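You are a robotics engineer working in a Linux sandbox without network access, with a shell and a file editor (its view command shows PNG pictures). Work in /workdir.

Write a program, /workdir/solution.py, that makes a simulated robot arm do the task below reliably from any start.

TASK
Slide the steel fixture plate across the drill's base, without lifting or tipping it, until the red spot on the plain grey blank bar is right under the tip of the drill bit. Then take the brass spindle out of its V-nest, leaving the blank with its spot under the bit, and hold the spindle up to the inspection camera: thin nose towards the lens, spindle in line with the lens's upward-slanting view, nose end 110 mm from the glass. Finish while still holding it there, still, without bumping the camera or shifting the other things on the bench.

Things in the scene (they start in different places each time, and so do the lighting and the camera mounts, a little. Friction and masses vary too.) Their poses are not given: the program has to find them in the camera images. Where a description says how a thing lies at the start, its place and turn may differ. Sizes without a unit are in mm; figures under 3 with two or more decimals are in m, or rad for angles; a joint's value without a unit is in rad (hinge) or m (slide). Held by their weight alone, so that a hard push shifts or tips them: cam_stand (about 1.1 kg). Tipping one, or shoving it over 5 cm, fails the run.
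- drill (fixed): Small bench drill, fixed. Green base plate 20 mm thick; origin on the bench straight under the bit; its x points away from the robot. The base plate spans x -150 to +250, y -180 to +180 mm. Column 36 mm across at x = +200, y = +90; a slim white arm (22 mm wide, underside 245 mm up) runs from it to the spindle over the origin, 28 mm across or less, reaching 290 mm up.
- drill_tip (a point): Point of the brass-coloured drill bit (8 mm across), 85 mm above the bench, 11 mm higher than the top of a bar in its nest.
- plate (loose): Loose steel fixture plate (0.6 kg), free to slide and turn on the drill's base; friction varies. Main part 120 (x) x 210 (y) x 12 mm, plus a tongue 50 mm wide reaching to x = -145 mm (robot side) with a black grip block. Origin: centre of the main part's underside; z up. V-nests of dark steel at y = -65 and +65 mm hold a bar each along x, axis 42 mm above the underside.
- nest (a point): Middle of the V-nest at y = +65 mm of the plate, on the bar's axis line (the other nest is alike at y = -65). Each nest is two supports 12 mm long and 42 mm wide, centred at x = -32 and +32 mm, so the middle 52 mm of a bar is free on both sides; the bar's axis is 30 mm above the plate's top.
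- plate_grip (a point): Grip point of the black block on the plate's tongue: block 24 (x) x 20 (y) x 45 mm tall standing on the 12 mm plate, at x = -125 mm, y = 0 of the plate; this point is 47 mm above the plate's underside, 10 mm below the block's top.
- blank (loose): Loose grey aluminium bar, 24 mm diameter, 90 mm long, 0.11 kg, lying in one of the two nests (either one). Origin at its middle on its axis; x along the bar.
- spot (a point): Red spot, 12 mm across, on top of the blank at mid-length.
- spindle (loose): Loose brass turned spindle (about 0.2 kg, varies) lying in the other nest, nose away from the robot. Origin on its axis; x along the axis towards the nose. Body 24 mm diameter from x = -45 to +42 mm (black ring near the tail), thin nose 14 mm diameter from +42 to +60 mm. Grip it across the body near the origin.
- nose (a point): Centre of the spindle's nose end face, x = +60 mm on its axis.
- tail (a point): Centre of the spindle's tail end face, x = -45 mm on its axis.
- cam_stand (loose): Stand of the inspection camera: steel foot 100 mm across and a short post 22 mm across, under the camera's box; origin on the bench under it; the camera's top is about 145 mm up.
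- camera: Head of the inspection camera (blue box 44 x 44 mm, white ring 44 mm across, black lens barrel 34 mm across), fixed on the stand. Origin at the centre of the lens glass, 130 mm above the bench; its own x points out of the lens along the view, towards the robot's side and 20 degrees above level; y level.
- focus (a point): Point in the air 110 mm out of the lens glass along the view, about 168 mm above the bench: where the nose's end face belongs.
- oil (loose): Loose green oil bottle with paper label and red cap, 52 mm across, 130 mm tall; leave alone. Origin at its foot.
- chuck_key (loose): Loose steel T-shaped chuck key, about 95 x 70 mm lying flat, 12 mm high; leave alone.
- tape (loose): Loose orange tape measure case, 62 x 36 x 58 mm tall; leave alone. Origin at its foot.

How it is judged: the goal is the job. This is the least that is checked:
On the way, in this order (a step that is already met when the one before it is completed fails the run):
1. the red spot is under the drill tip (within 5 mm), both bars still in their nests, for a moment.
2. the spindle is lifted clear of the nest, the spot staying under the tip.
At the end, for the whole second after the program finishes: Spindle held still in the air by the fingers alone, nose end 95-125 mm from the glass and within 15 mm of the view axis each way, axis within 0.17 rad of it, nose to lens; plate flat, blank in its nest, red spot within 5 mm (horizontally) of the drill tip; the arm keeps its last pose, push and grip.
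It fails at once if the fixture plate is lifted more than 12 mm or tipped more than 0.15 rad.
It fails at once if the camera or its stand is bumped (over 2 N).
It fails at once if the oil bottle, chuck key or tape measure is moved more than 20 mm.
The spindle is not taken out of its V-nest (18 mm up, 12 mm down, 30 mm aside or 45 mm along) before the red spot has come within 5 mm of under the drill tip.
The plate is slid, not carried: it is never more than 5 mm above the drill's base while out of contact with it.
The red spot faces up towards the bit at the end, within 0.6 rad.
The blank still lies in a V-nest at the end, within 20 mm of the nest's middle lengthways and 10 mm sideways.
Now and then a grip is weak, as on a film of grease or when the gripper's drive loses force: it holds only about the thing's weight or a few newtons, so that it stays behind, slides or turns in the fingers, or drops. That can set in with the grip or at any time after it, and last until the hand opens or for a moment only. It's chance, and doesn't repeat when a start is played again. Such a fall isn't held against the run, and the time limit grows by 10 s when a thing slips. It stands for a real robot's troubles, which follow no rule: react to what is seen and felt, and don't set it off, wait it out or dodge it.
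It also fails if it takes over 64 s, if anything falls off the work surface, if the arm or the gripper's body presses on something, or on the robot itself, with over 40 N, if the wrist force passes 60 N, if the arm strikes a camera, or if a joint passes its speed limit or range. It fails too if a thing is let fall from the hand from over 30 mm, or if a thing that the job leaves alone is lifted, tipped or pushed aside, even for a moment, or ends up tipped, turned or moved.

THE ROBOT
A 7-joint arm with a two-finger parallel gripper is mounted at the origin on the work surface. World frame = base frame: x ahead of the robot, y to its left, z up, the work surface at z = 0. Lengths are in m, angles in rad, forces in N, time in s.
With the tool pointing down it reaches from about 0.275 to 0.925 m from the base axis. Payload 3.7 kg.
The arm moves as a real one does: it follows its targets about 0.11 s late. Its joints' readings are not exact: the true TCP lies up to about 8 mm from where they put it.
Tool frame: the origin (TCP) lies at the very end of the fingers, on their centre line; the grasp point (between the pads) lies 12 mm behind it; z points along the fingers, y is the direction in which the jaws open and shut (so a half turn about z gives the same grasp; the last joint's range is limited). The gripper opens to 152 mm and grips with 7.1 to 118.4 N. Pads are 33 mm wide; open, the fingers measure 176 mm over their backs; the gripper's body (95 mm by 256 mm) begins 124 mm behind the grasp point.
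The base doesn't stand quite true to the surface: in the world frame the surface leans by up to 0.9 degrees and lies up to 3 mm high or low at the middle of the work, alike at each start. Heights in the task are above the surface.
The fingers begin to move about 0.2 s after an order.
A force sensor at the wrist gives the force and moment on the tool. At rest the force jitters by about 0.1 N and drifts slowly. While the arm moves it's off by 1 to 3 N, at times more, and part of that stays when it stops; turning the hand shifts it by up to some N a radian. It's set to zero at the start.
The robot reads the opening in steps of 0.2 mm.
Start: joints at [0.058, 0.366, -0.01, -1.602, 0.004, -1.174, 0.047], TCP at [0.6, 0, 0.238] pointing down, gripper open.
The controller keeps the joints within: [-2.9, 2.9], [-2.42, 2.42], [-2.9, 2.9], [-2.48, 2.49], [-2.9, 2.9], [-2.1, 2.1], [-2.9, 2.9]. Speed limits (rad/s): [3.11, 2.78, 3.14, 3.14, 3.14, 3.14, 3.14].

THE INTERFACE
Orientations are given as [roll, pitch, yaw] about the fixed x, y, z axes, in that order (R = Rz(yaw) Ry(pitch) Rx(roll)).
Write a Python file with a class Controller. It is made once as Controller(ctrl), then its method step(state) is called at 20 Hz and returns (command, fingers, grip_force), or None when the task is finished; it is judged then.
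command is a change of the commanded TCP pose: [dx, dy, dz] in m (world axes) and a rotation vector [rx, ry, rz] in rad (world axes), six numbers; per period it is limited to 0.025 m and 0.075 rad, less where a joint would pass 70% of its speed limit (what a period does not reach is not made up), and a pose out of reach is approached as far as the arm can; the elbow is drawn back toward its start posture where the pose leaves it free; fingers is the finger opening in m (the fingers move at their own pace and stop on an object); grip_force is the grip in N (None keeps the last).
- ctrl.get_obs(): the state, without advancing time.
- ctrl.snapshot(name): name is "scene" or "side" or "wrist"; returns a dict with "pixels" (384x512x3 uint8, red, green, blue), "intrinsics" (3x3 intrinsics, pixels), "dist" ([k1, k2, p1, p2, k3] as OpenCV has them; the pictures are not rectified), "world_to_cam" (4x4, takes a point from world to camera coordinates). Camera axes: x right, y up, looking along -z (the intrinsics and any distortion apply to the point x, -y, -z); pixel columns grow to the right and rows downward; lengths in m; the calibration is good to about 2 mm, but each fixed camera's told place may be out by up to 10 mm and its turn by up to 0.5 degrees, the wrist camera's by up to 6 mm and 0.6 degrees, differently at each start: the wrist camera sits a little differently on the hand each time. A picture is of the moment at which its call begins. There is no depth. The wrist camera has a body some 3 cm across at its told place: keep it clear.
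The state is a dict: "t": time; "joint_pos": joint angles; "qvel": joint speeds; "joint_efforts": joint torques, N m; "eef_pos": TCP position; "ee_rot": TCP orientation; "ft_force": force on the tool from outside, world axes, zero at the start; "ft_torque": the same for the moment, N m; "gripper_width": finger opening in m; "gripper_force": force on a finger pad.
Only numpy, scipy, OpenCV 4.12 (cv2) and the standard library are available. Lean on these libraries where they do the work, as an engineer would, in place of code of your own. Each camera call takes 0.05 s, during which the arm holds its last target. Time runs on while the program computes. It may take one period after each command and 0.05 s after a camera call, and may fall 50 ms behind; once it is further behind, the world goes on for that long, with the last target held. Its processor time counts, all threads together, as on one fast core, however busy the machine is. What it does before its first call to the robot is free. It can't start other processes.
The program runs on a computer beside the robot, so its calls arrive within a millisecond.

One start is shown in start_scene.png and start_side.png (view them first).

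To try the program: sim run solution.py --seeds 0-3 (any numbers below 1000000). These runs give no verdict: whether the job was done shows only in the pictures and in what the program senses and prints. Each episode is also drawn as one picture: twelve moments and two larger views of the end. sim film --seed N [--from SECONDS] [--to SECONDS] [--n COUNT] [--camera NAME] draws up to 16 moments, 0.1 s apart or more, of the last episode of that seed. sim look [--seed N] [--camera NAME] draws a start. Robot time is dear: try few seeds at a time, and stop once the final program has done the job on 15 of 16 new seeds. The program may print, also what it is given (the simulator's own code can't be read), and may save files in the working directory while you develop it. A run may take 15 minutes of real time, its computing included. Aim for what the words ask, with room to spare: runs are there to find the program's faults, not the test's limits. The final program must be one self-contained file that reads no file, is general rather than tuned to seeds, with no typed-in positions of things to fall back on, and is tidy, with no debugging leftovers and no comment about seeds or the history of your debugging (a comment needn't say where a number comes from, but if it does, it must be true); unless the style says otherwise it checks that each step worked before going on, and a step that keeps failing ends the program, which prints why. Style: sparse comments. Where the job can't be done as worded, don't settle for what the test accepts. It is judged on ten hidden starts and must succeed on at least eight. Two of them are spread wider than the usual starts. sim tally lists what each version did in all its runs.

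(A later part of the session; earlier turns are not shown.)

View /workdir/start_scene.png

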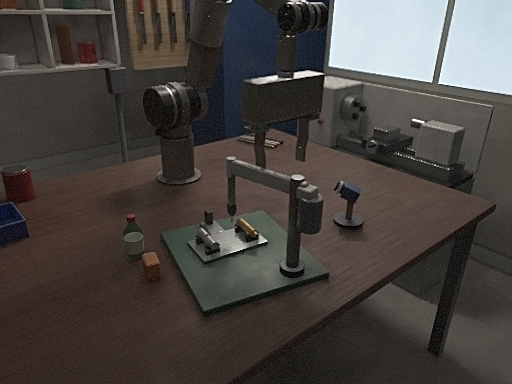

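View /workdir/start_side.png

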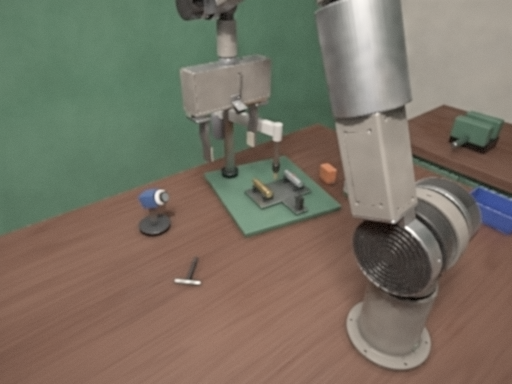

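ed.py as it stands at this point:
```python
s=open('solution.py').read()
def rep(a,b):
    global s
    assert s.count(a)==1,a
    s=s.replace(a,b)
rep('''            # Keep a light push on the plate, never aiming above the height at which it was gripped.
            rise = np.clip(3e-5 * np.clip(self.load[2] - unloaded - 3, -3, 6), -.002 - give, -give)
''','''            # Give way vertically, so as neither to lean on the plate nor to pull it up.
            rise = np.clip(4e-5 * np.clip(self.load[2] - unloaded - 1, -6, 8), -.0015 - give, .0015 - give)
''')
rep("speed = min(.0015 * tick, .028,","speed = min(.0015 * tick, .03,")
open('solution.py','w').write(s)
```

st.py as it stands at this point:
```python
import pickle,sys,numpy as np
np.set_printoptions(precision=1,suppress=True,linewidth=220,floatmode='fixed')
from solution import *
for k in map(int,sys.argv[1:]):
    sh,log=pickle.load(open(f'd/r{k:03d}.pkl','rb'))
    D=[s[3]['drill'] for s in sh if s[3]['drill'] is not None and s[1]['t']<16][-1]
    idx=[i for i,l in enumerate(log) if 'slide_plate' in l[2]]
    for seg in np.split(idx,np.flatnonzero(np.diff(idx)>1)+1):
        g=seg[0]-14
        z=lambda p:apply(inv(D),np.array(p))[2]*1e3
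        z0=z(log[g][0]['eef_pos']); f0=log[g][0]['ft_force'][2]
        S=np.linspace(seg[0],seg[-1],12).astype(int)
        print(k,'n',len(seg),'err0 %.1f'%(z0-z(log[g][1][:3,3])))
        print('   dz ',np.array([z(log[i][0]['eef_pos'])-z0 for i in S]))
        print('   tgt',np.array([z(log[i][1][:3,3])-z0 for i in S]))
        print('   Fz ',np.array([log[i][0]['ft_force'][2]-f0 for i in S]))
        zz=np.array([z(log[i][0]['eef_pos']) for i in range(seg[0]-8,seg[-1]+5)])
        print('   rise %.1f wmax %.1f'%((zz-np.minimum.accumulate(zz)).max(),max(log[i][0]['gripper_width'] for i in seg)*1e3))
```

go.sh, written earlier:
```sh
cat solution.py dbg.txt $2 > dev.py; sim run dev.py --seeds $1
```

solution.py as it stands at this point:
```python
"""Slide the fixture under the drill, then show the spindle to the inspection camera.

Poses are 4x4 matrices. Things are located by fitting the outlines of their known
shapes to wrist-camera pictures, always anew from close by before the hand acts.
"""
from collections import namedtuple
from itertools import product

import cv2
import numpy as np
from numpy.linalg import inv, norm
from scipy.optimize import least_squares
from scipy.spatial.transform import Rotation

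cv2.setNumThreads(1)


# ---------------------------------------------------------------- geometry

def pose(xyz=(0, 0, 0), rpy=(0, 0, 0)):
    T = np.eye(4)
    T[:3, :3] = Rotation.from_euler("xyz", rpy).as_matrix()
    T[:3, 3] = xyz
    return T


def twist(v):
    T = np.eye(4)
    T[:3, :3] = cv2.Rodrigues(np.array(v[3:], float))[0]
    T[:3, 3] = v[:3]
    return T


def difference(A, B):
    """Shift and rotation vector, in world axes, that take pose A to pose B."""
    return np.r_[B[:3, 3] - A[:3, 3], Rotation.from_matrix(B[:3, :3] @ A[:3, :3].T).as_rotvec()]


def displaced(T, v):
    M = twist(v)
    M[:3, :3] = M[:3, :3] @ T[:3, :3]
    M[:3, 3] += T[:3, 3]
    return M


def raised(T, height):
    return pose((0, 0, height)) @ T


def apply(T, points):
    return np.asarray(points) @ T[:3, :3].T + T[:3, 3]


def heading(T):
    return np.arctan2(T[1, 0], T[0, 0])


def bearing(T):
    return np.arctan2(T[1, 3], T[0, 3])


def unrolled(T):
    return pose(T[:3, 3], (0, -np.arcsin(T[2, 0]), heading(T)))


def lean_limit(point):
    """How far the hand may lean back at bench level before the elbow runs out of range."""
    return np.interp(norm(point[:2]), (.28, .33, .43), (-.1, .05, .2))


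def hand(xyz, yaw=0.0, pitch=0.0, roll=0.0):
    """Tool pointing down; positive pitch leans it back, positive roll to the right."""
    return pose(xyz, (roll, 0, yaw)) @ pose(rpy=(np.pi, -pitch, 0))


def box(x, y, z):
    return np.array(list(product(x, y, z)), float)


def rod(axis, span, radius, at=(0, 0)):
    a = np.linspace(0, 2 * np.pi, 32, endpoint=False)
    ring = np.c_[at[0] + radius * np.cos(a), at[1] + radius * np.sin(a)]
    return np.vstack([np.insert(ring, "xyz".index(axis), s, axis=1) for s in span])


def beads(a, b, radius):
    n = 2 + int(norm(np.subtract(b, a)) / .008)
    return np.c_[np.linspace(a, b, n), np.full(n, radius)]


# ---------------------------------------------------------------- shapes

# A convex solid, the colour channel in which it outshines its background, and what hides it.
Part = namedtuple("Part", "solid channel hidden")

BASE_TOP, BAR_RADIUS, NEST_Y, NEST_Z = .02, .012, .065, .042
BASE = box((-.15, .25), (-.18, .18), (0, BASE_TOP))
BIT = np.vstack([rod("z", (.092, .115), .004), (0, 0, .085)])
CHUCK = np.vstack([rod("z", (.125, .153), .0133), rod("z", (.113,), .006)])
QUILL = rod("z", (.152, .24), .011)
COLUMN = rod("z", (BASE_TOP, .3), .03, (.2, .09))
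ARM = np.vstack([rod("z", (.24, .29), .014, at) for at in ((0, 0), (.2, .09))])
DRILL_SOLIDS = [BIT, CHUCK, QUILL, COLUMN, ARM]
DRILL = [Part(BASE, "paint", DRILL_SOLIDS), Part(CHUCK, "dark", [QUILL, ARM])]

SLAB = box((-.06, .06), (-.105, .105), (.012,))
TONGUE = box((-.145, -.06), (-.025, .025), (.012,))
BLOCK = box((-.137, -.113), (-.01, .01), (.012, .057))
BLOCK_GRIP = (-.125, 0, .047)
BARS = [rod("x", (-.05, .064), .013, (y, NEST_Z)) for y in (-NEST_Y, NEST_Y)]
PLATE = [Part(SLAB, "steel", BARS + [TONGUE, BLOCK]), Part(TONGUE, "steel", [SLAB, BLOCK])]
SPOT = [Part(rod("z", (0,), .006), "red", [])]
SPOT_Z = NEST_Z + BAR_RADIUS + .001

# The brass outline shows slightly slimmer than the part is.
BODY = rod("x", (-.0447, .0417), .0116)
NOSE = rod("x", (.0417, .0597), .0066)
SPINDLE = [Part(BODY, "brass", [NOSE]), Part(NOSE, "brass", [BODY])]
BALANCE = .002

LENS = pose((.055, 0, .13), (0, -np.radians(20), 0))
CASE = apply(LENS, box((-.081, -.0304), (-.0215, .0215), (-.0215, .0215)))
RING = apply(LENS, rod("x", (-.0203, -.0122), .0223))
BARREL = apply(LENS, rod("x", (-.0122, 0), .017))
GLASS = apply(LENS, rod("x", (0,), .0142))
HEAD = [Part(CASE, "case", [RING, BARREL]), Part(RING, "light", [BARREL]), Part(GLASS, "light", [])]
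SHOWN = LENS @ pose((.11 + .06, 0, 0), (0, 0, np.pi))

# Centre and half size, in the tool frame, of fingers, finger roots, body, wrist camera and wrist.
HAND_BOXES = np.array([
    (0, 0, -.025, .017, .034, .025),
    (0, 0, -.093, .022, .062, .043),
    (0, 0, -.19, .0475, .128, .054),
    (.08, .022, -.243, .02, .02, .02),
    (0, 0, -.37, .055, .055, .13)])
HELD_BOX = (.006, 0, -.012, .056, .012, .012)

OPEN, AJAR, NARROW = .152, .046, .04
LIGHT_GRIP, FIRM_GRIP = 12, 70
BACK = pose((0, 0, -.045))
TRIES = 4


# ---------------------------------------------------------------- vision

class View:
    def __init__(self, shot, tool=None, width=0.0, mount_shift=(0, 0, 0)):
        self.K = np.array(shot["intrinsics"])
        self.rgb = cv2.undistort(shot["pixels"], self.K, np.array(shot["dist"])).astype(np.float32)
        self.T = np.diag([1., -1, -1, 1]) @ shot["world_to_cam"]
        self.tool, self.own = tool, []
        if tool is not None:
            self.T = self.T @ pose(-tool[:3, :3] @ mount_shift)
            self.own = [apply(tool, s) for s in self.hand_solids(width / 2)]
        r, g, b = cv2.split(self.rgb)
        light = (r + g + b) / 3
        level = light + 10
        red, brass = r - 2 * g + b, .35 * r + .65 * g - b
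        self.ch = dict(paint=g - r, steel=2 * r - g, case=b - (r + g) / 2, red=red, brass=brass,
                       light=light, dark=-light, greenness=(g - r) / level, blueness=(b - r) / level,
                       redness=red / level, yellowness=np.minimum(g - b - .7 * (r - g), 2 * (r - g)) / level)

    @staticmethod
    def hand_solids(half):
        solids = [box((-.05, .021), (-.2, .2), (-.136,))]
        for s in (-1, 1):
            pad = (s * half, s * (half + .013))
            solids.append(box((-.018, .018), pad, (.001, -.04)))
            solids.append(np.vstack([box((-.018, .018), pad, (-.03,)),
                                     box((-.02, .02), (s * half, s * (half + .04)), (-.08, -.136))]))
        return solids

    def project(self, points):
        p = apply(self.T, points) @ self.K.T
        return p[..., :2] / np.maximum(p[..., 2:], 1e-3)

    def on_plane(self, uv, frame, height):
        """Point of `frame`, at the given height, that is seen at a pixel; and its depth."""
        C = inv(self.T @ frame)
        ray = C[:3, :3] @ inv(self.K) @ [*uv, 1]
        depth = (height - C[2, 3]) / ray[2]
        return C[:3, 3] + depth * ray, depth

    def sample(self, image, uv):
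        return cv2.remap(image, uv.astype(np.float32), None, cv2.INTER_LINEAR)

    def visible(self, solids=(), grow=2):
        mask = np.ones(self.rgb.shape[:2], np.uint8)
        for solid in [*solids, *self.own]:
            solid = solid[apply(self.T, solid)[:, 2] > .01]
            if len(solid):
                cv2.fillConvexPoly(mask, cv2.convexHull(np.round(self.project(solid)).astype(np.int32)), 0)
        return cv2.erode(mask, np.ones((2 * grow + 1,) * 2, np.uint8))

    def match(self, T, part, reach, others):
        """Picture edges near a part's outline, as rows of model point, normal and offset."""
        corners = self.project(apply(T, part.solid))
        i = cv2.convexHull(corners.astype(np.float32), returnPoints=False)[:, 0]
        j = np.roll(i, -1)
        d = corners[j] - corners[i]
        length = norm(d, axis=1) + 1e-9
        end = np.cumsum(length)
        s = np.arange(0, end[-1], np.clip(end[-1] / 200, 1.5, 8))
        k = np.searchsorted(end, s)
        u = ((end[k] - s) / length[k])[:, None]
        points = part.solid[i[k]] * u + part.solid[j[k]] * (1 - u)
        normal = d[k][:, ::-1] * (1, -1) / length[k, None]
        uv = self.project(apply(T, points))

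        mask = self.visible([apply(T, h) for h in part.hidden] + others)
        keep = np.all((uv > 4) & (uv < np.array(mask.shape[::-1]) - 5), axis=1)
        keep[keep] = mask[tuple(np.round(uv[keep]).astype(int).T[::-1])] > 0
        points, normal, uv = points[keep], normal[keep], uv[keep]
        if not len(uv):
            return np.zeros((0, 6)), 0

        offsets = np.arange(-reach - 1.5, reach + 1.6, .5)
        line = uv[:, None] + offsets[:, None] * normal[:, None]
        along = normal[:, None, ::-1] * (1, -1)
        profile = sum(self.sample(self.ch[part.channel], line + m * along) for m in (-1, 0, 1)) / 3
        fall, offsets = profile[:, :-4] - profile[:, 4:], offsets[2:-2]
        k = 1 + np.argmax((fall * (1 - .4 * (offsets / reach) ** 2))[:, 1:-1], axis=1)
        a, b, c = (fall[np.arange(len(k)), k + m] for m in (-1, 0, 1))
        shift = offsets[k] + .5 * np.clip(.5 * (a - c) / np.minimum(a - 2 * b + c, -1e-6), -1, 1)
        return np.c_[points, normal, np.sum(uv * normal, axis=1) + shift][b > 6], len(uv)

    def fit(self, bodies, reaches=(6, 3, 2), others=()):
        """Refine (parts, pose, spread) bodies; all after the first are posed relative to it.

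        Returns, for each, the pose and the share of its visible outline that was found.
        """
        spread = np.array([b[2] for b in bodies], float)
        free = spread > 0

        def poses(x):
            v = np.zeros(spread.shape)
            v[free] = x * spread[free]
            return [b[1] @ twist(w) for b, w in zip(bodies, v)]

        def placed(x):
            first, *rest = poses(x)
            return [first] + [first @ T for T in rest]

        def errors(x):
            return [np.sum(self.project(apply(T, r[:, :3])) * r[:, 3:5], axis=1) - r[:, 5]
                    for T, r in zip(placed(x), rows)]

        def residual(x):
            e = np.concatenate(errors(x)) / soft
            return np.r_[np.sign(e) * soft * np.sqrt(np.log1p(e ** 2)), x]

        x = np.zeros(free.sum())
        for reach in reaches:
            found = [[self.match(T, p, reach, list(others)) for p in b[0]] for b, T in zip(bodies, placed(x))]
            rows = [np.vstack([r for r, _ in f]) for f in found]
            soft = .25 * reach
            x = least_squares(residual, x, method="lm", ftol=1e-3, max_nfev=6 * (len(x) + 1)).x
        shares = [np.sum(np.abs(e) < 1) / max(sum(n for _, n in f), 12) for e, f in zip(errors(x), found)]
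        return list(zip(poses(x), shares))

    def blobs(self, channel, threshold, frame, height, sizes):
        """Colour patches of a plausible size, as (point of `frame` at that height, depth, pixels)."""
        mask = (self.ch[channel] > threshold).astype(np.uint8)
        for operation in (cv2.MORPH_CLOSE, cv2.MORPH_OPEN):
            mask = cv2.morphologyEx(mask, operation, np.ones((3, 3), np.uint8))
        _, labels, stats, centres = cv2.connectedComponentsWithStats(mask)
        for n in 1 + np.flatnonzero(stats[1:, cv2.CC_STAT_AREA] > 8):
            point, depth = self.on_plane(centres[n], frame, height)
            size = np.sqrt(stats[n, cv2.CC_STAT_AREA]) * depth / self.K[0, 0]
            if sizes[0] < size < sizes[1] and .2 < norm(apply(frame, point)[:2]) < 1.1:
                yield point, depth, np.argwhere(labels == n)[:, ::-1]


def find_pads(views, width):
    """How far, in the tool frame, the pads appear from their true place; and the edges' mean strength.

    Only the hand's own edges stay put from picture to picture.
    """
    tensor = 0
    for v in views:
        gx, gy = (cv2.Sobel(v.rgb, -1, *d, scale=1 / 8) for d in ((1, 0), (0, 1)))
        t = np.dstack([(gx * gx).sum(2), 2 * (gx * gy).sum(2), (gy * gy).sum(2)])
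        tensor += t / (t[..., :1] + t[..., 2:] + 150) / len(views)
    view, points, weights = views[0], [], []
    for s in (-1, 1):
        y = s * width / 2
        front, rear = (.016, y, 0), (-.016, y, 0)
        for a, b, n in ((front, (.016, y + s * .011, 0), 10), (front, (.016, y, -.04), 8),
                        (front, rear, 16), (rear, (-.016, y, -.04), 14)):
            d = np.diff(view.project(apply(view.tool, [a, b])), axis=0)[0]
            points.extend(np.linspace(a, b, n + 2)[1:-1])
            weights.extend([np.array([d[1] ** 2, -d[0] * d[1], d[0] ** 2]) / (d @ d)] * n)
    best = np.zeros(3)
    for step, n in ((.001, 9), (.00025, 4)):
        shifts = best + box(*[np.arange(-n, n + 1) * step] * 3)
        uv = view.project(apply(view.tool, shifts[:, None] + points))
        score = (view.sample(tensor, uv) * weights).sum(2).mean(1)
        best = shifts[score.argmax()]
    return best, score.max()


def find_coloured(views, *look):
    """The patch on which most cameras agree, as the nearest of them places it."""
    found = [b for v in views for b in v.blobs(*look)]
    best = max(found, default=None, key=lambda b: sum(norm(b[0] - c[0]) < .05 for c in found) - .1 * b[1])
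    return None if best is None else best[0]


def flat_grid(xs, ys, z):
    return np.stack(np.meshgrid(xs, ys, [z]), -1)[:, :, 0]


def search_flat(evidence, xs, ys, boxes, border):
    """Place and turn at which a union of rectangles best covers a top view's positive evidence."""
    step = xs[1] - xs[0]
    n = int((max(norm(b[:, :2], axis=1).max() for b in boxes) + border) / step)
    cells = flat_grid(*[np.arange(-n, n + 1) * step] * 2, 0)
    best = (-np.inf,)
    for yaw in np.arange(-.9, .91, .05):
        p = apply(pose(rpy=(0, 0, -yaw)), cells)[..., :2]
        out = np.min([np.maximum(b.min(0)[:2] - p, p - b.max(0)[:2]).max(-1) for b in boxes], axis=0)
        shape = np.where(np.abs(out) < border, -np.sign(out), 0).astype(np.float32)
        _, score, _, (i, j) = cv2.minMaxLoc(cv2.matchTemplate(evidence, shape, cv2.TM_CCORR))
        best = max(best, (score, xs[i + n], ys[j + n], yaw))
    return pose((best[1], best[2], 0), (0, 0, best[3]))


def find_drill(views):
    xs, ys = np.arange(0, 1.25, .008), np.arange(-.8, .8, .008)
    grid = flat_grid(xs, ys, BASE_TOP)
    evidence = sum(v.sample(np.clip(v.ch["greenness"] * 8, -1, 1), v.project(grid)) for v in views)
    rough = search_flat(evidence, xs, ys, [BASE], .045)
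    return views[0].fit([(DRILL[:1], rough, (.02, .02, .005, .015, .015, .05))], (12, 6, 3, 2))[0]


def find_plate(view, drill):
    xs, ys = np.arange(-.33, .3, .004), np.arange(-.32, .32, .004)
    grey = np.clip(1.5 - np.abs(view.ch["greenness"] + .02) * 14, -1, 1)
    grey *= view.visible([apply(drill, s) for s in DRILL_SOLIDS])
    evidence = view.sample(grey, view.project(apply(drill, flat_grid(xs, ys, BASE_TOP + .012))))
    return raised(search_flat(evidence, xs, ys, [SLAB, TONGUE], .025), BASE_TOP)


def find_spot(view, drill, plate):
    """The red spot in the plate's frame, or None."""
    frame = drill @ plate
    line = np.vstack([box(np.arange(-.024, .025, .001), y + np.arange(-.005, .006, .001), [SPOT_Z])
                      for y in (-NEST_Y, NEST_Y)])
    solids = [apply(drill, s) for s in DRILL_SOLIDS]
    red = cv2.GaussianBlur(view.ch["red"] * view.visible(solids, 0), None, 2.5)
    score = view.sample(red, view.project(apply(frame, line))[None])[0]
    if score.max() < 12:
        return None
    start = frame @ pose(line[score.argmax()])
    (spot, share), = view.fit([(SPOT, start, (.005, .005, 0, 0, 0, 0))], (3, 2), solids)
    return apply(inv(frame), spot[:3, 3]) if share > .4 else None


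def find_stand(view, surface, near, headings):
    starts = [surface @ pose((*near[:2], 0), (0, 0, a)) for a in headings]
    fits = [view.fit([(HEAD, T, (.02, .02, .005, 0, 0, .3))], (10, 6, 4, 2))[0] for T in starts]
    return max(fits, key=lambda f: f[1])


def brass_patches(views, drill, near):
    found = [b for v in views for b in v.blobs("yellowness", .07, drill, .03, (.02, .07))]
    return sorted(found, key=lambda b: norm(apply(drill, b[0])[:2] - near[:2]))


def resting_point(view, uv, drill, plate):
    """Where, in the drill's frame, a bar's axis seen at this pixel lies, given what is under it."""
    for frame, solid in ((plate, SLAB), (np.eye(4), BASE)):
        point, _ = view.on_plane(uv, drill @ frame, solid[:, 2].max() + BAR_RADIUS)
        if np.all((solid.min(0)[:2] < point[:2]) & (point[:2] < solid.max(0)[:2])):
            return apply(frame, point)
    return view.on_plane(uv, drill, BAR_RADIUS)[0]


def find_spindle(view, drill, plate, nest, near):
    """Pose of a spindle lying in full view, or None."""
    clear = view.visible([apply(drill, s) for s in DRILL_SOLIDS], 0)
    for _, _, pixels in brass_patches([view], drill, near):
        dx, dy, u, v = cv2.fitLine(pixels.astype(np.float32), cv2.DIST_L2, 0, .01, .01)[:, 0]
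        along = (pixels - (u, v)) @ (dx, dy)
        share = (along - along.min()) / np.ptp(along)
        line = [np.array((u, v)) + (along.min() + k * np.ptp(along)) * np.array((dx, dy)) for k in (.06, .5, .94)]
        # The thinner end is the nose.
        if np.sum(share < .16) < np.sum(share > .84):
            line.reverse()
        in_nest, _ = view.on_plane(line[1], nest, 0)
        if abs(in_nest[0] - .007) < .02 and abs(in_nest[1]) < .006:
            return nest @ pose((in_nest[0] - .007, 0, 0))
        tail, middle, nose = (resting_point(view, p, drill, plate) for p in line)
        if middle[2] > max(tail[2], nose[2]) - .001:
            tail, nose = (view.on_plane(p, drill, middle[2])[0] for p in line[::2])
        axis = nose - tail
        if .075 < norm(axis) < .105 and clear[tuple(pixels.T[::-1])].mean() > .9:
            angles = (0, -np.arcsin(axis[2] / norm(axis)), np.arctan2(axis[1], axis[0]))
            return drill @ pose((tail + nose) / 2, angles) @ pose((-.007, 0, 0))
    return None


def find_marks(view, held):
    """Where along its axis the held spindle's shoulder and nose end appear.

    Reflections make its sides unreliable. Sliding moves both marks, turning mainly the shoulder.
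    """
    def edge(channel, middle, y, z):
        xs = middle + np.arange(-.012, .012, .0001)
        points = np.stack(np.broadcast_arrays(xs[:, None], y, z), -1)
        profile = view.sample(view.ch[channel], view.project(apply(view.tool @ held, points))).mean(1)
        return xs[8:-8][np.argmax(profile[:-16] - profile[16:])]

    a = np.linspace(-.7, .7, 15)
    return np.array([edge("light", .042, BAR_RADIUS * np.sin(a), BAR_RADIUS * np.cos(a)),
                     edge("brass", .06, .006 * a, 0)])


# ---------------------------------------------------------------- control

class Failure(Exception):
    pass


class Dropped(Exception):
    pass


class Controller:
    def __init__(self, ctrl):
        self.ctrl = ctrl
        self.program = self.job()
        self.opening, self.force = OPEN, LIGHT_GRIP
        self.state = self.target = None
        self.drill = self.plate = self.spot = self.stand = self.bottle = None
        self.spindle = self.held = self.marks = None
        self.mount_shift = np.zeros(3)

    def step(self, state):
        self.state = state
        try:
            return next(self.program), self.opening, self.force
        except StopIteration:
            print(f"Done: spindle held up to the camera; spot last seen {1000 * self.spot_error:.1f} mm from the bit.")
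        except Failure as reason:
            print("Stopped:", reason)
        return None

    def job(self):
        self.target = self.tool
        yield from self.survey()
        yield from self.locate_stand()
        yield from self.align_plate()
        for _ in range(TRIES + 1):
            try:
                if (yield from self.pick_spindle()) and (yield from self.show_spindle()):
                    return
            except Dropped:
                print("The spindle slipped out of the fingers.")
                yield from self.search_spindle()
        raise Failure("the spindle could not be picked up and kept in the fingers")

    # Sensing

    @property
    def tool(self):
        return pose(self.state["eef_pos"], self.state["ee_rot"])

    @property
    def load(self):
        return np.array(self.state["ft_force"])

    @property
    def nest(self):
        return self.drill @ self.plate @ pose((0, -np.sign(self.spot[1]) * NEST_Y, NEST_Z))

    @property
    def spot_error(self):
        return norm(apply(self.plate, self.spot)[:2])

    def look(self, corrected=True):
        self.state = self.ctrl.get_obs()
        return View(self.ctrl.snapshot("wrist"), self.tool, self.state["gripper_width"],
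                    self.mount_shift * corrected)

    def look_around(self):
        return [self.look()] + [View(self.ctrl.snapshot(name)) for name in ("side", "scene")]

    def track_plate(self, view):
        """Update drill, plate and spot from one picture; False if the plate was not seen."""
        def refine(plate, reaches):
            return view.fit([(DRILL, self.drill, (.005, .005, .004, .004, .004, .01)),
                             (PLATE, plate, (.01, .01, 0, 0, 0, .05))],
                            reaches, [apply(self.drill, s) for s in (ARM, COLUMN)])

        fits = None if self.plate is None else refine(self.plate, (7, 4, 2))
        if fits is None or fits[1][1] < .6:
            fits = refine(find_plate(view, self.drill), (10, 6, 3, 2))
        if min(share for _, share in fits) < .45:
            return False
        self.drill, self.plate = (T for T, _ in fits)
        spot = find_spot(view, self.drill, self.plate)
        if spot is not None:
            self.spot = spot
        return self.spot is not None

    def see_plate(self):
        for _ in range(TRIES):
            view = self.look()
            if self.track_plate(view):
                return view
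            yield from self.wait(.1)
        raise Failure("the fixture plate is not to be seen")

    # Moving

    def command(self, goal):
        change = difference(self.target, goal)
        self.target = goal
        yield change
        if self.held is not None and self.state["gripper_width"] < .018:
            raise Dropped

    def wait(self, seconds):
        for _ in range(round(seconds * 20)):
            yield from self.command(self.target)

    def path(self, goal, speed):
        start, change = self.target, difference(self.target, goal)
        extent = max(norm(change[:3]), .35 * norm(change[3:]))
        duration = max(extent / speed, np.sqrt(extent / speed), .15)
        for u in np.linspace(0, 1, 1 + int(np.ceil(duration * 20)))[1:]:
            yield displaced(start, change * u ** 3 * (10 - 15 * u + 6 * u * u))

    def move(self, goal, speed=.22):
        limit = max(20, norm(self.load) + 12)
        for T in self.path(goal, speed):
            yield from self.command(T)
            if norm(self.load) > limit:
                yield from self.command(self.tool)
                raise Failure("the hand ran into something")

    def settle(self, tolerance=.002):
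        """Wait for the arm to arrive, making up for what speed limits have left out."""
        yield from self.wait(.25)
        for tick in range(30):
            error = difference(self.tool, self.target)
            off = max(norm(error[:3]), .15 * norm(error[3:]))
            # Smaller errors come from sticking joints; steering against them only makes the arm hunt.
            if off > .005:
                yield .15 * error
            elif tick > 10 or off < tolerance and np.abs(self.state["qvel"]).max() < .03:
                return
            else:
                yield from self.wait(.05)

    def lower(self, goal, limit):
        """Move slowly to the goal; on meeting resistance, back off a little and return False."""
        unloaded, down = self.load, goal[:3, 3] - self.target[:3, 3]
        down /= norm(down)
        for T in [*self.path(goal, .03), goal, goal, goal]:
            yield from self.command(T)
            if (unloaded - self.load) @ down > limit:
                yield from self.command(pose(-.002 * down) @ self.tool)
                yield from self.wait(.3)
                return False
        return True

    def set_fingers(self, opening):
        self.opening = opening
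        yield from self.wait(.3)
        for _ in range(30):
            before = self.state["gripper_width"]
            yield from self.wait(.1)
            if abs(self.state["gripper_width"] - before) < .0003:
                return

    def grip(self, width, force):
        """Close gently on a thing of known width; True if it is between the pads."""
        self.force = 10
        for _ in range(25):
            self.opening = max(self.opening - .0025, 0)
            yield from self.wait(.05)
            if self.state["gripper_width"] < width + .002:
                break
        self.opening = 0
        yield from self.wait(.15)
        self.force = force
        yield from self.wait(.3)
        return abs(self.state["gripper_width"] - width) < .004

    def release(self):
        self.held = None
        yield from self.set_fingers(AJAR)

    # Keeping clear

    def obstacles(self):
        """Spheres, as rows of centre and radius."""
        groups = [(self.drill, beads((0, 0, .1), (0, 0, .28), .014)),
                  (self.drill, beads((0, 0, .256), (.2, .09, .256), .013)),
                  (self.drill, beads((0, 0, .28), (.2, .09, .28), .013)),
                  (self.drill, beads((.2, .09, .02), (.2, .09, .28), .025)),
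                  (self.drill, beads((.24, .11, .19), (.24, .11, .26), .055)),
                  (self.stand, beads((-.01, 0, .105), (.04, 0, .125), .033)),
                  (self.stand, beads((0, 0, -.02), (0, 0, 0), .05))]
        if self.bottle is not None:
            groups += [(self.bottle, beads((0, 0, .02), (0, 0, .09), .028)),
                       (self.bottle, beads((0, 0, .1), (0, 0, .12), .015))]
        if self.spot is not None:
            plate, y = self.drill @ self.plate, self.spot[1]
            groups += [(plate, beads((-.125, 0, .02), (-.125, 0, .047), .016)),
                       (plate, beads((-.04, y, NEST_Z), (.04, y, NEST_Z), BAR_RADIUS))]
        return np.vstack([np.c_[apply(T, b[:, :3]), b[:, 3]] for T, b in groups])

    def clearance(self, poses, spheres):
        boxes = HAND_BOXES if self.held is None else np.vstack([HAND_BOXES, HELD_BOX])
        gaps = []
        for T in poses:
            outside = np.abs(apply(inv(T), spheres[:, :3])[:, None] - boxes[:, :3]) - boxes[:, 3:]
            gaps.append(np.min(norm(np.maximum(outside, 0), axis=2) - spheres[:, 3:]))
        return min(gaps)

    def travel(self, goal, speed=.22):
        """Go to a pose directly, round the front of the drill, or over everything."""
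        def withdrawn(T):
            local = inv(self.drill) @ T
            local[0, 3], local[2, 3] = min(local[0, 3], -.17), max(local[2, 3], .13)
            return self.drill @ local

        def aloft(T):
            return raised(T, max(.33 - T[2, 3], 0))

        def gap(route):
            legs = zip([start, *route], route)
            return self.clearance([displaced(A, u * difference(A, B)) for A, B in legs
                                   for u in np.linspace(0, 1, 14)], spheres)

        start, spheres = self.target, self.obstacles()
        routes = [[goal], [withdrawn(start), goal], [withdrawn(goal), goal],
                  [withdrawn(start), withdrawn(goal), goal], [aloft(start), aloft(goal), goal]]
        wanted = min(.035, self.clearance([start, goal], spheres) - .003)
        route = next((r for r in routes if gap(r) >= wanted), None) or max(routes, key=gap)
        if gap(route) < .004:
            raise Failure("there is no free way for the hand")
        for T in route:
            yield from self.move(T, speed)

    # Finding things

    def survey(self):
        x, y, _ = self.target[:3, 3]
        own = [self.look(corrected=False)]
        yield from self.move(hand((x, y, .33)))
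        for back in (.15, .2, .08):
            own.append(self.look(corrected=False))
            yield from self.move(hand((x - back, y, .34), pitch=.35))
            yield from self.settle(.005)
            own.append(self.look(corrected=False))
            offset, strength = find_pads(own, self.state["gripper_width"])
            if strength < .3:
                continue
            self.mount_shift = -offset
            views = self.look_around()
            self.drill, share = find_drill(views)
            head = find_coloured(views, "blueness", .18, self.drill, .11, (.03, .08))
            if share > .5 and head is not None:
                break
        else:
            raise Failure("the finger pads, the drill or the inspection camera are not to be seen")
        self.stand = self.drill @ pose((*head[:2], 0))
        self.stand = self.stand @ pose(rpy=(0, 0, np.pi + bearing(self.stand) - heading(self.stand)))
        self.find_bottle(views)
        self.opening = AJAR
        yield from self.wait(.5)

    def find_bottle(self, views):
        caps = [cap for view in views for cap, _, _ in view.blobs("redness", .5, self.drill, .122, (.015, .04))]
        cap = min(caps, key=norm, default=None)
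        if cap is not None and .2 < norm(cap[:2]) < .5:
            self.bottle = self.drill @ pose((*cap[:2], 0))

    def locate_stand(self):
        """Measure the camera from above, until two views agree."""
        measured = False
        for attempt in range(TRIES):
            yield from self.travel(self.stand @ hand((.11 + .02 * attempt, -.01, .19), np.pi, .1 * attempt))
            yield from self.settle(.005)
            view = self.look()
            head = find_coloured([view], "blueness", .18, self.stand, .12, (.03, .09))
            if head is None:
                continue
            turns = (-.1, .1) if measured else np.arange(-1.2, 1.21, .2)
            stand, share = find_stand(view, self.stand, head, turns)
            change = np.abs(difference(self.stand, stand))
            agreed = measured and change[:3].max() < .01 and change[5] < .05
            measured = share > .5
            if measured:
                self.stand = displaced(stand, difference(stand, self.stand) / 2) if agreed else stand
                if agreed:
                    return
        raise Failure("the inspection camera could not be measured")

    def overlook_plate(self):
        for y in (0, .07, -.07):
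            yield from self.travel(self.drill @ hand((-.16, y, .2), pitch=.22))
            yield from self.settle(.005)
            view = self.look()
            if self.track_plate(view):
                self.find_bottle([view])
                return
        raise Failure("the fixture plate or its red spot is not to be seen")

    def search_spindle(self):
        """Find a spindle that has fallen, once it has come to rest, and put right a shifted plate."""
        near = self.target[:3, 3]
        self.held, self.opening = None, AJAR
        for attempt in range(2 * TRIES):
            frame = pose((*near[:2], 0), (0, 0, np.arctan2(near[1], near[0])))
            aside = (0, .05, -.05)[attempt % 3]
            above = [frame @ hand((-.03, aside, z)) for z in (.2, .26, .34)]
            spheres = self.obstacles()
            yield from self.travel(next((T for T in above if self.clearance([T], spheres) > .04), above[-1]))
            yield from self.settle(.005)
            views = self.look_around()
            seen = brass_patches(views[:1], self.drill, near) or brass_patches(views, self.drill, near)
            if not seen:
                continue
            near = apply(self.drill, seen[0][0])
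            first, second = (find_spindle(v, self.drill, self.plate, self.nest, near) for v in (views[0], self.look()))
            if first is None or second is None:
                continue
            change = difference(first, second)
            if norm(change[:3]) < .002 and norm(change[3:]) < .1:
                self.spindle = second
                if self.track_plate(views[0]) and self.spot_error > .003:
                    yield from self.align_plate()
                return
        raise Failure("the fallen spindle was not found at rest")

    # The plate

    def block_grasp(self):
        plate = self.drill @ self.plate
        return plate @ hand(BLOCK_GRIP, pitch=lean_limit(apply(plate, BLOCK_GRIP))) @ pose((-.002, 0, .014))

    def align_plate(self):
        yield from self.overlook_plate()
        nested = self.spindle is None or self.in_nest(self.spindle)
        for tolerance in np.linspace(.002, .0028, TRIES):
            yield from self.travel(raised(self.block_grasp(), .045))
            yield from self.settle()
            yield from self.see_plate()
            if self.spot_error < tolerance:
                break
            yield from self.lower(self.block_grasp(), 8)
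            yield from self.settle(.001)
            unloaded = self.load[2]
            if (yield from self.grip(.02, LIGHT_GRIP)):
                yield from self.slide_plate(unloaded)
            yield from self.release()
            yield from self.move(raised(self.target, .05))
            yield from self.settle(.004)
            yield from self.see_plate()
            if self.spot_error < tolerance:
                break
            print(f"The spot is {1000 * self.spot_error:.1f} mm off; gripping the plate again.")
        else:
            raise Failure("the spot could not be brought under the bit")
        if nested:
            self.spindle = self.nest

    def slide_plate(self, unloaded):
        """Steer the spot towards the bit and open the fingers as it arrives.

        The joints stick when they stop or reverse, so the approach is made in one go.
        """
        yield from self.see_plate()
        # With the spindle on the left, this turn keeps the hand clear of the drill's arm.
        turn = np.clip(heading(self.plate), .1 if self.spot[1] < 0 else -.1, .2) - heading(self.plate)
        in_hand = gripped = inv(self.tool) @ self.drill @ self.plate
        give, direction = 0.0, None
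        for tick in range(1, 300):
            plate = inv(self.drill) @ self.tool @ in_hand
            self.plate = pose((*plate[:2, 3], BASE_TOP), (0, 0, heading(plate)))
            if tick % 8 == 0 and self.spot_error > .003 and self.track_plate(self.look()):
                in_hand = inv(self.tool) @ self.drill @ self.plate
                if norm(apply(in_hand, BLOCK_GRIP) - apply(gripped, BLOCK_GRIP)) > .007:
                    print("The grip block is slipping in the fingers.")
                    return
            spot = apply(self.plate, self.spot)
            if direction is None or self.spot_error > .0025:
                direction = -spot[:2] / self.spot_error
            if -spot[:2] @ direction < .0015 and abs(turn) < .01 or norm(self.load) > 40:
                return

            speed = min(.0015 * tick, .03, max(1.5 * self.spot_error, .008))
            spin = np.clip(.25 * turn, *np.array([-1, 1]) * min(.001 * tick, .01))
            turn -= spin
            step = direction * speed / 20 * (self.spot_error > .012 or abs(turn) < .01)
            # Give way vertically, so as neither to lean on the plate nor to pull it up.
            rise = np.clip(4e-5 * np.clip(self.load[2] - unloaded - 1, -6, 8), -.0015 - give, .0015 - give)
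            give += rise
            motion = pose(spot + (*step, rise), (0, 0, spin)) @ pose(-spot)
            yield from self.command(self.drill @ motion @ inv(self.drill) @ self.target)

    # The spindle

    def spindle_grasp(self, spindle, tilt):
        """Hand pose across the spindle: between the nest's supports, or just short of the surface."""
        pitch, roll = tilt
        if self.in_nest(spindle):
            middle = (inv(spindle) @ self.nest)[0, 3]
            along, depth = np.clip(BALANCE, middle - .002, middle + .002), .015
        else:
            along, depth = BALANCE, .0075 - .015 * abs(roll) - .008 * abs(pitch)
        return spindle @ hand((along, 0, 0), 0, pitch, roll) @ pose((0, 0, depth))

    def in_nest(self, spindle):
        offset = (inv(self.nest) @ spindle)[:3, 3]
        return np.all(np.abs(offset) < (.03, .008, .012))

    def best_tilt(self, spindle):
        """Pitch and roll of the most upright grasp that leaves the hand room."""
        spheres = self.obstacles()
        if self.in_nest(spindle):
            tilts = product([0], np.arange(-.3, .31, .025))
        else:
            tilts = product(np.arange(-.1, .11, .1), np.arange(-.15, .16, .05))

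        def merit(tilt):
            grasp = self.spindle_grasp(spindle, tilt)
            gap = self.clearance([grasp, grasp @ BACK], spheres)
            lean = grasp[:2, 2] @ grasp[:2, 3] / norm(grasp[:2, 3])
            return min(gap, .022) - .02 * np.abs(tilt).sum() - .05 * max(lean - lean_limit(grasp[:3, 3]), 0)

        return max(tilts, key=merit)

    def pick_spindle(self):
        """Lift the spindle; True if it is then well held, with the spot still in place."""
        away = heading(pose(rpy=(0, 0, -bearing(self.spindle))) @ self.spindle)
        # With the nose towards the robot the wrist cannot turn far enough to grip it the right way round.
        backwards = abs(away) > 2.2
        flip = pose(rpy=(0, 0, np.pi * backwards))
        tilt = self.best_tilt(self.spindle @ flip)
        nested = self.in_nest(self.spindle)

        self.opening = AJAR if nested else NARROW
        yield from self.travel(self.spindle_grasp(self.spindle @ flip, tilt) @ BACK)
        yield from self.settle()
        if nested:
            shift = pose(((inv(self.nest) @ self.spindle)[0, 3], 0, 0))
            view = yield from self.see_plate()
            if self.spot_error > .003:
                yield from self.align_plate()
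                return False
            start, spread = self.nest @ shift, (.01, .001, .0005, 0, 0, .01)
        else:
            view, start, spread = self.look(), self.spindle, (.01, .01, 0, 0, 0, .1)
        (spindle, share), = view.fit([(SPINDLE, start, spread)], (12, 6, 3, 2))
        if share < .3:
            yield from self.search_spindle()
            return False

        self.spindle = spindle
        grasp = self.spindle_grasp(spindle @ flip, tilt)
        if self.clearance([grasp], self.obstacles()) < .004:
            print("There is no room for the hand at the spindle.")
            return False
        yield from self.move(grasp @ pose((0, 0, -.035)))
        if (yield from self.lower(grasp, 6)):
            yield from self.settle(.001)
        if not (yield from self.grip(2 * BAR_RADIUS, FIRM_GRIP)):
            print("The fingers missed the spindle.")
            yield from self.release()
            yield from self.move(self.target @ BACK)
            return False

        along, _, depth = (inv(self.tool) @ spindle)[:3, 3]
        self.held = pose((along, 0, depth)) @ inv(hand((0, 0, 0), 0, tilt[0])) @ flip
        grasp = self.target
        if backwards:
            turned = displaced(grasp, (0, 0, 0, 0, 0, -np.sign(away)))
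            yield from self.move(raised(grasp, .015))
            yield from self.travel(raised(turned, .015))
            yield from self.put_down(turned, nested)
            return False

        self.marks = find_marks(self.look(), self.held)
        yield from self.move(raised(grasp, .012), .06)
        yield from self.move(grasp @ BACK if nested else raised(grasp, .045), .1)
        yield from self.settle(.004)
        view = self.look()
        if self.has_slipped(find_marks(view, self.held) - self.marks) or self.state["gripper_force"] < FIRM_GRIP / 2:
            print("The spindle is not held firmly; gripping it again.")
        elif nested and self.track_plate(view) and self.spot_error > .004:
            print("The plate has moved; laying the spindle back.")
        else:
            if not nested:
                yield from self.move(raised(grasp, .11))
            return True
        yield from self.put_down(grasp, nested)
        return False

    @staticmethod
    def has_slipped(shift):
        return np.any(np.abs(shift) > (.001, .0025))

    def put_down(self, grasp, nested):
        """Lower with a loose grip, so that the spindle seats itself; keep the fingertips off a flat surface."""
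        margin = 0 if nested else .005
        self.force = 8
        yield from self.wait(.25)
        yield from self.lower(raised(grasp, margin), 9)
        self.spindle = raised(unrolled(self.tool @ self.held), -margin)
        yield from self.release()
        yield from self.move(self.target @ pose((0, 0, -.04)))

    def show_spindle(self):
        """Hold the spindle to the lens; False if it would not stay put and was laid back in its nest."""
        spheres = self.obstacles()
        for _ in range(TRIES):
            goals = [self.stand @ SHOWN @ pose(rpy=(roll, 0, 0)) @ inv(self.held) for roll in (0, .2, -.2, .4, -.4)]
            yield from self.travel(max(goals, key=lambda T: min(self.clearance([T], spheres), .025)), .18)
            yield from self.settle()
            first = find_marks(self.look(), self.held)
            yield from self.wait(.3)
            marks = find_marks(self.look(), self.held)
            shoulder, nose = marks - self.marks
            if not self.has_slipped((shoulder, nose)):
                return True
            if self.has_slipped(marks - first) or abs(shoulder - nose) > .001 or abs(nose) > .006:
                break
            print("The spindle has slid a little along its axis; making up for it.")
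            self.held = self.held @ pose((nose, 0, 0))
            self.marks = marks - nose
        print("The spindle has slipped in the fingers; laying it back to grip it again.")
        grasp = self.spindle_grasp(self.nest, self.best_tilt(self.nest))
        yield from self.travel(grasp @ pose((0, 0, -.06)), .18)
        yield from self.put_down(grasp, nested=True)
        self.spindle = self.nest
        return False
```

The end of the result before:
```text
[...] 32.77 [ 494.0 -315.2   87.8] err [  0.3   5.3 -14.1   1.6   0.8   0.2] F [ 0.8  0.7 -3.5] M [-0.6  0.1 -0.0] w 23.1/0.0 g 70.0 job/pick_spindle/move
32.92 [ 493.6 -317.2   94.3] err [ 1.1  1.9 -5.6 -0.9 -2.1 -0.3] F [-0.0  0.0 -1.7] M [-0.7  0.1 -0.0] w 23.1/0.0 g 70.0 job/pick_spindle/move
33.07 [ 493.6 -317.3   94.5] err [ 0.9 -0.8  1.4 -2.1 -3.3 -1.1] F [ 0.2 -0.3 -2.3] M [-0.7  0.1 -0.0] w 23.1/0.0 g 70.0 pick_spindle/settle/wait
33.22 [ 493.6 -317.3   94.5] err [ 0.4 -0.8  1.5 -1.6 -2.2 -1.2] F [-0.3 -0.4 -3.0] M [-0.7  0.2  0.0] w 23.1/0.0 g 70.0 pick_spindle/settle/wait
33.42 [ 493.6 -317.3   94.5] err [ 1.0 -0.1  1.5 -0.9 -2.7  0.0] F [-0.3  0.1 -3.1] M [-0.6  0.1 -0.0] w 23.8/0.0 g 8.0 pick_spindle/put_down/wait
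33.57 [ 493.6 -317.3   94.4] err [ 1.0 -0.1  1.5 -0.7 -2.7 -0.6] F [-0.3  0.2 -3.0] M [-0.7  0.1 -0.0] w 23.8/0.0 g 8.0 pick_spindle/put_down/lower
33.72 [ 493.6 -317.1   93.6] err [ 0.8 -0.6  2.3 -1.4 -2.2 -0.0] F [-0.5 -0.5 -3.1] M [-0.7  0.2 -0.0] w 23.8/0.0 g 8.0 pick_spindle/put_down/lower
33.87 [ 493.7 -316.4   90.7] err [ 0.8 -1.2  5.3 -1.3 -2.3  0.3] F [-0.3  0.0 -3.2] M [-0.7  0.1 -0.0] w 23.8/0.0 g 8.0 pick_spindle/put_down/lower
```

```bash
cd /workdir && cp solution.py prev.py && cat > ed.py <<'E'
s=open('solution.py').read()
a=s.index("    def align_plate(self):"); b=s.index("    # The spindle\n")
s=s[:a]+'''    def align_plate(self):
        yield from self.overlook_plate()
        nested = self.spindle is None or self.in_nest(self.spindle)
        yield from self.travel(raised(self.block_grasp(), .045))
        yield from self.settle()
        yield from self.see_plate()
        for tolerance in np.linspace(.002, .003, TRIES + 1):
            yield from self.lower(self.block_grasp(), 8)
            yield from self.settle(.001)
            unloaded = self.load[2]
            if (yield from self.grip(.02, LIGHT_GRIP)):
                yield from self.slide_plate(unloaded)
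            yield from self.release()
            yield from self.see_plate()
            if self.spot_error < tolerance:
                break
            print(f"The spot is {1000 * self.spot_error:.1f} mm off; gripping the plate again.")
        else:
            raise Failure("the spot could not be brought under the bit")
        yield from self.move(raised(self.target, .05))
        if nested:
            self.spindle = self.nest

    def slide_plate(self, unloaded):
        """Steer the spot to the bit, watching how the plate sits in the hand, until it has arrived.

        The joints stick for a while, so steering is by where the spot will be once they catch up.
        """
        yield from self.see_plate()
        # With the spindle on the left, this turn keeps the hand clear of the drill's arm.
        turn = np.clip(heading(self.plate), .1 if self.spot[1] < 0 else -.1, .2) - heading(self.plate)
        in_hand = gripped = inv(self.tool) @ self.drill @ self.plate
        give, tolerance = 0.0, .0008
        for tick in range(1, 200):
            plate = inv(self.drill) @ self.tool @ in_hand
            self.plate = pose((*plate[:2, 3], BASE_TOP), (0, 0, heading(plate)))
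            if tick % (8 if self.spot_error > .015 else 4) == 0 and self.track_plate(self.look()):
                in_hand = inv(self.tool) @ self.drill @ self.plate
                if norm(apply(in_hand, BLOCK_GRIP) - apply(gripped, BLOCK_GRIP)) > .007:
                    print("The grip block is slipping in the fingers.")
                    return
            if self.spot_error < tolerance and abs(turn) < .01 or norm(self.load) > 40:
                return

            spot = apply(inv(self.drill) @ self.target @ in_hand, self.spot)
            distance = norm(spot[:2])
            speed = min(.0015 * tick, .03, max(2 * distance, .008))
            step = -spot[:2] * min(speed / 20 / (distance + 1e-9), 1)
            if distance < .001:
                tolerance += .00003
            spin = np.clip(.25 * turn, *np.array([-1, 1]) * min(.001 * tick, .01))
            turn -= spin
            # Give way vertically, so as neither to lean on the plate nor to pull it up.
            rise = np.clip(4e-5 * np.clip(self.load[2] - unloaded - 1, -6, 8), -.0015 - give, .002 - give)
            give += rise
            motion = pose(spot + (*step, rise), (0, 0, spin)) @ pose(-spot)
            yield from self.command(self.drill @ motion @ inv(self.drill) @ self.target)

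'''+s[b:]
x='''            if self.spot_error > .003:
                yield from self.align_plate()
                return False
'''
assert s.count(x)==1
s=s.replace(x,x.replace('.003','.0035'))
open('solution.py','w').write(s)
E
python3 ed.py; for s in 100 102 103; do sh go.sh $s | grep -v -e marks -e stand; done; python3 st.py 30 31 32
```

```text
seed 100: ran (31.49 s, 0.29 s of it while the program computed)
  peaks (forces smoothed over 0.04 s; joint_speed as a share of its limit): {'wrist_N': 26.52, 'joint_speed': 0.41}
  printed:
       9.0 plate True D [ 0.5444 -0.1493 -0.0004] -0.18 P [ 0.0104 -0.0083] 0.004 spot [11.1 57.6] seen
       10.1 plate True D [ 0.5446 -0.1483 -0.0008] -0.18 P [ 0.0106 -0.0084] 0.007 spot [11.3 57.6] seen
       17.7 plate True D [ 0.5446 -0.1488 -0.0014] -0.19 P [ 0.0002 -0.0652] 0.025 spot [-0.3  0.5] seen
       tilt [0.  0.2] gap 0.014 bottle [-0.0268 -0.2401]
       20.7 plate True D [ 0.5432 -0.1476 -0.0011] -0.18 P [-0.0007 -0.0653] 0.020 spot [-0.8 -0.1] seen
       25.0 plate True D [ 0.5433 -0.1473 -0.0015] -0.18 P [-0.0006 -0.0658] 0.019 spot [-0.6 -0.4] seen
    Done: spindle held up to the camera; spot last seen 0.7 mm from the bit.
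       end t 30.0 log 30 ms [2.75 1.5  2.  ] Fmax {'align_plate': 27, 'pick_spindle': 15, 'show_spindle': 5} q4min -2.30 q6max -0.33
seed 100 drawn, picture: /workdir/pics/film_53_100.png
1 run
seed 102: ran (34.83 s, 0.28 s of it while the program computed)
  peaks (forces smoothed over 0.04 s; joint_speed as a share of its limit): {'wrist_N': 27.65, 'joint_speed': 0.41}
  printed:
       9.5 plate True D [ 0.5175 -0.1838 -0.0002] -0.35 P [ 0.0067 -0.0018] 0.021 spot [ 4.1 64. ] seen
       10.6 plate True D [ 0.5181 -0.1826 -0.0008] -0.35 P [ 0.0065 -0.0021] 0.023 spot [ 3.9 63.7] seen
       19.0 plate True D [ 0.5169 -0.1827 -0.0018] -0.35 P [ 0.0141 -0.0637] 0.212 spot [-0.7 -0.2] seen
       tilt [0.   0.25] gap 0.022 bottle None
       22.2 plate True D [ 0.5153 -0.1833  0.0006] -0.35 P [ 0.0121 -0.0641] 0.205 spot [-0.9 -0.7] seen
       26.8 plate True D [ 0.5158 -0.1831 -0.0001] -0.35 P [ 0.0117 -0.0643] 0.206 spot [-1.4 -0.6] seen
    Done: spindle held up to the camera; spot last seen 1.5 mm from the bit.
       end t 33.3 log 31 ms [-2.5   0.75 -4.  ] Fmax {'align_plate': 29, 'pick_spindle': 4, 'show_spindle': 6} q4min -2.33 q6max -0.31
seed 102 drawn, picture: /workdir/pics/film_54_102.png
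1 run
seed 103: ran (45.93 s, 0.28 s of it while the program computed)
  peaks (forces smoothed over 0.04 s; joint_speed as a share of its limit): {'wrist_N': 15.35, 'joint_speed': 0.7}
  printed:
       10.0 plate True D [ 0.5354 -0.2055 -0.0012] -0.04 P [ 0.0142 -0.0218] 0.055 spot [ 18.7 -86.9] seen
       11.7 plate True D [ 0.5364 -0.2044 -0.0009] -0.03 P [ 0.0138 -0.0225] 0.056 spot [ 18.  -87.8] seen
       20.5 plate True D [ 0.5368 -0.2048 -0.001 ] -0.04 P [-0.0076  0.065 ] 0.098 spot [ 0.3 -0. ] seen
       tilt [ 0.  -0.3] gap 0.024 bottle [-0.0991 -0.2392]
       23.4 plate True D [ 0.5357 -0.2043  0.0018] -0.04 P [-0.0077  0.0644] 0.094 spot [0.  0.4] seen
       28.3 plate True D [ 0.536  -0.2044  0.0016] -0.04 P [-0.0078  0.0644] 0.094 spot [-0.   0.1] seen
    The spindle has slipped in the fingers; laying it back to grip it again.
       tilt [ 0.  -0.3] gap 0.023 bottle [-0.0986 -0.2393]
       tilt [ 0.  -0.3] gap 0.023 bottle [-0.0986 -0.2393]
       36.7 plate True D [ 0.5362 -0.2046  0.0014] -0.03 P [-0.0078  0.0634] 0.088 spot [-0.5 -1. ] seen
       41.6 plate True D [ 0.5362 -0.2045  0.0014] -0.03 P [-0.0079  0.0633] 0.087 spot [-0.4 -1.4] seen
    Done: spindle held up to the camera; spot last seen 1.5 mm from the bit.
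       end t 44.4 log 32 ms [ 2.   -1.75  1.75] Fmax {'align_plate': 5, 'pick_spindle': 5, 'show_spindle': 15} q4min -2.33 q6max -0.35
seed 103 drawn, picture: /workdir/pics/film_55_103.png
1 run
30 n 64 err0 0.4
   dz  [-0.1 -0.1 -0.2 -0.4 -0.4  0.9  0.1 -0.8 -0.7 -0.8 -0.8 -0.1]
   tgt [-0.1  1.5  1.6  1.5  1.4  0.2 -1.2 -1.3 -1.5 -0.7 -0.4 -1.4]
   Fz  [18.7 12.9 23.4 10.0 -2.9 -4.4 -4.5 25.1  0.9  2.8 -0.1 -3.4]
   rise 1.3 wmax 20.3
31 n 80 err0 0.8
   dz  [-0.0 -0.1 -0.3 -1.1 -1.7 -2.0 -2.9 -3.5 -3.4 -0.6 -0.4 -0.7]
   tgt [-0.8 -0.2  1.2  1.1  1.1  1.1  1.1  1.1  1.2 -0.1 -1.7 -2.2]
   Fz  [-0.4 20.6 21.3 25.9 15.9 23.7 25.5 21.4  3.0 -5.2 -5.2 -5.0]
   rise 3.1 wmax 23.5
32 n 84 err0 -0.7
   dz  [ 1.4  1.2  1.0  0.3  0.4  0.2  0.1  0.1 -0.0 -0.1 -0.1 -0.1]
   tgt [ 0.6  0.3  0.0 -0.1 -0.3 -0.5 -0.6 -0.7 -0.8 -0.8 -0.8 -0.8]
   Fz  [-1.1 -0.2  0.7  0.8 -0.4  0.8  1.0  0.7  0.2  0.9  0.7  0.1]
   rise 1.5 wmax 20.1
```

```bash
cd /workdir && cat > mk.py <<'E'
import pickle,sys,numpy as np
np.set_printoptions(precision=1,suppress=True,linewidth=220,floatmode='fixed')
from solution import *
sh,log=pickle.load(open(f'd/r{int(sys.argv[1]):03d}.pkl','rb'))
ims=[]
for s in sh:
    if s[3]['held'] is not None and s[0]=='wrist':
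        st=s[1]; v=View(s[2],pose(st['eef_pos'],st['ee_rot']),st['gripper_width'],s[3]['ms']); print(st['t'],find_marks(v,s[3]['held'])*1e3,st['gripper_force'],st['gripper_width'])
        ims.append(cv2.resize(v.rgb[110:300,190:270,::-1].astype(np.uint8),None,fx=2.5,fy=2.5,interpolation=cv2.INTER_CUBIC))
cv2.imwrite('m.png',np.hstack(ims))
print([(round(l[0]['t'],2),round(l[0]['gripper_force'])) for l in log if 'show_spindle' in l[2] and l[4]==70 and l[3]==0 and l[0]['gripper_force']<60])
E
python3 mk.py 32
```

View /workdir/m.png

```text
26.9333 [42.2 60.3] 69.99819658668912 0.023142
28.2833 [42.3 60.3] 69.99621995374412 0.023142
30.7333 [44.3 61.2] 69.99966859817505 0.023142
31.0833 [44.3 61.2] 70.00034809112549 0.023142
40.2833 [42.4 60.6] 70.00014654433471 0.023142
41.6333 [42.3 60.6] 69.99819202945218 0.023142
44.0833 [42.7 60.6] 69.9983626404719 0.023142
44.4333 [42.8 60.6] 69.99912056489848 0.023142
44.4833 [42.8 60.9] 69.99935905536404 0.023142
[(28.58, 18), (28.63, 14)]
```

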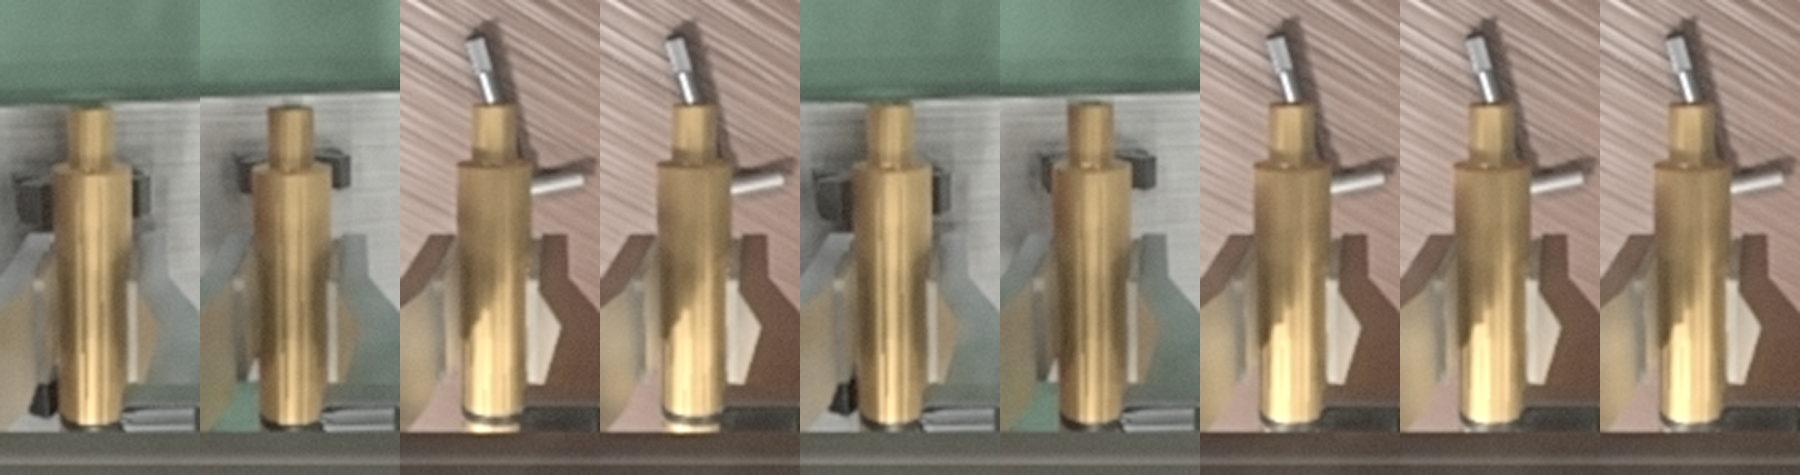

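```bash
cd /workdir && awk 'length>120' solution.py; grep -n '#' solution.py | grep -v -- '-----'; sim run solution.py --seeds 200-203
```

```text
93:# A convex solid, the colour channel in which it outshines its background, and what hides it.
115:# The brass outline shows slightly slimmer than the part is.
129:# Centre and half size, in the tool frame, of fingers, finger roots, body, wrist camera and wrist.
387:        # The thinner end is the nose.
463:    # Sensing
515:    # Moving
549:            # Smaller errors come from sticking joints; steering against them only makes the arm hunt.
596:    # Keeping clear
649:    # Finding things
741:    # The plate
776:        # With the spindle on the left, this turn keeps the hand clear of the drill's arm.
799:            # Give way vertically, so as neither to lean on the plate nor to pull it up.
805:    # The spindle
840:        # With the nose towards the robot the wrist cannot turn far enough to grip it the right way round.
seed 200: ran (49.33 s, 0.28 s of it while the program computed)
  peaks (forces smoothed over 0.04 s; joint_speed as a share of its limit): {'wrist_N': 26.69, 'joint_speed': 0.41}
  printed:
    The spindle has slipped in the fingers; laying it back to grip it again.
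    Done: spindle held up to the camera; spot last seen 2.5 mm from the bit.
seed 201: ran (31.41 s, 0.31 s of it while the program computed)
  peaks (forces smoothed over 0.04 s; joint_speed as a share of its limit): {'wrist_N': 23.75, 'joint_speed': 0.41}
  printed:
    Done: spindle held up to the camera; spot last seen 1.2 mm from the bit.
seed 202: ran (29.66 s, 0.31 s of it while the program computed)
  peaks (forces smoothed over 0.04 s; joint_speed as a share of its limit): {'wrist_N': 25.4, 'joint_speed': 0.41}
  printed:
    Done: spindle held up to the camera; spot last seen 1.8 mm from the bit.
seed 203: ran (29.17 s, 0.32 s of it while the program computed)
  peaks (forces smoothed over 0.04 s; joint_speed as a share of its limit): {'wrist_N': 23.73, 'joint_speed': 0.61}
  printed:
    Done: spindle held up to the camera; spot last seen 1.1 mm from the bit.
seed 200 drawn, picture: /workdir/pics/film_59_200.png
seed 201 drawn, picture: /workdir/pics/film_59_201.png
seed 202 drawn, picture: /workdir/pics/film_59_202.png
seed 203 drawn, picture: /workdir/pics/film_59_203.png
4 run
```

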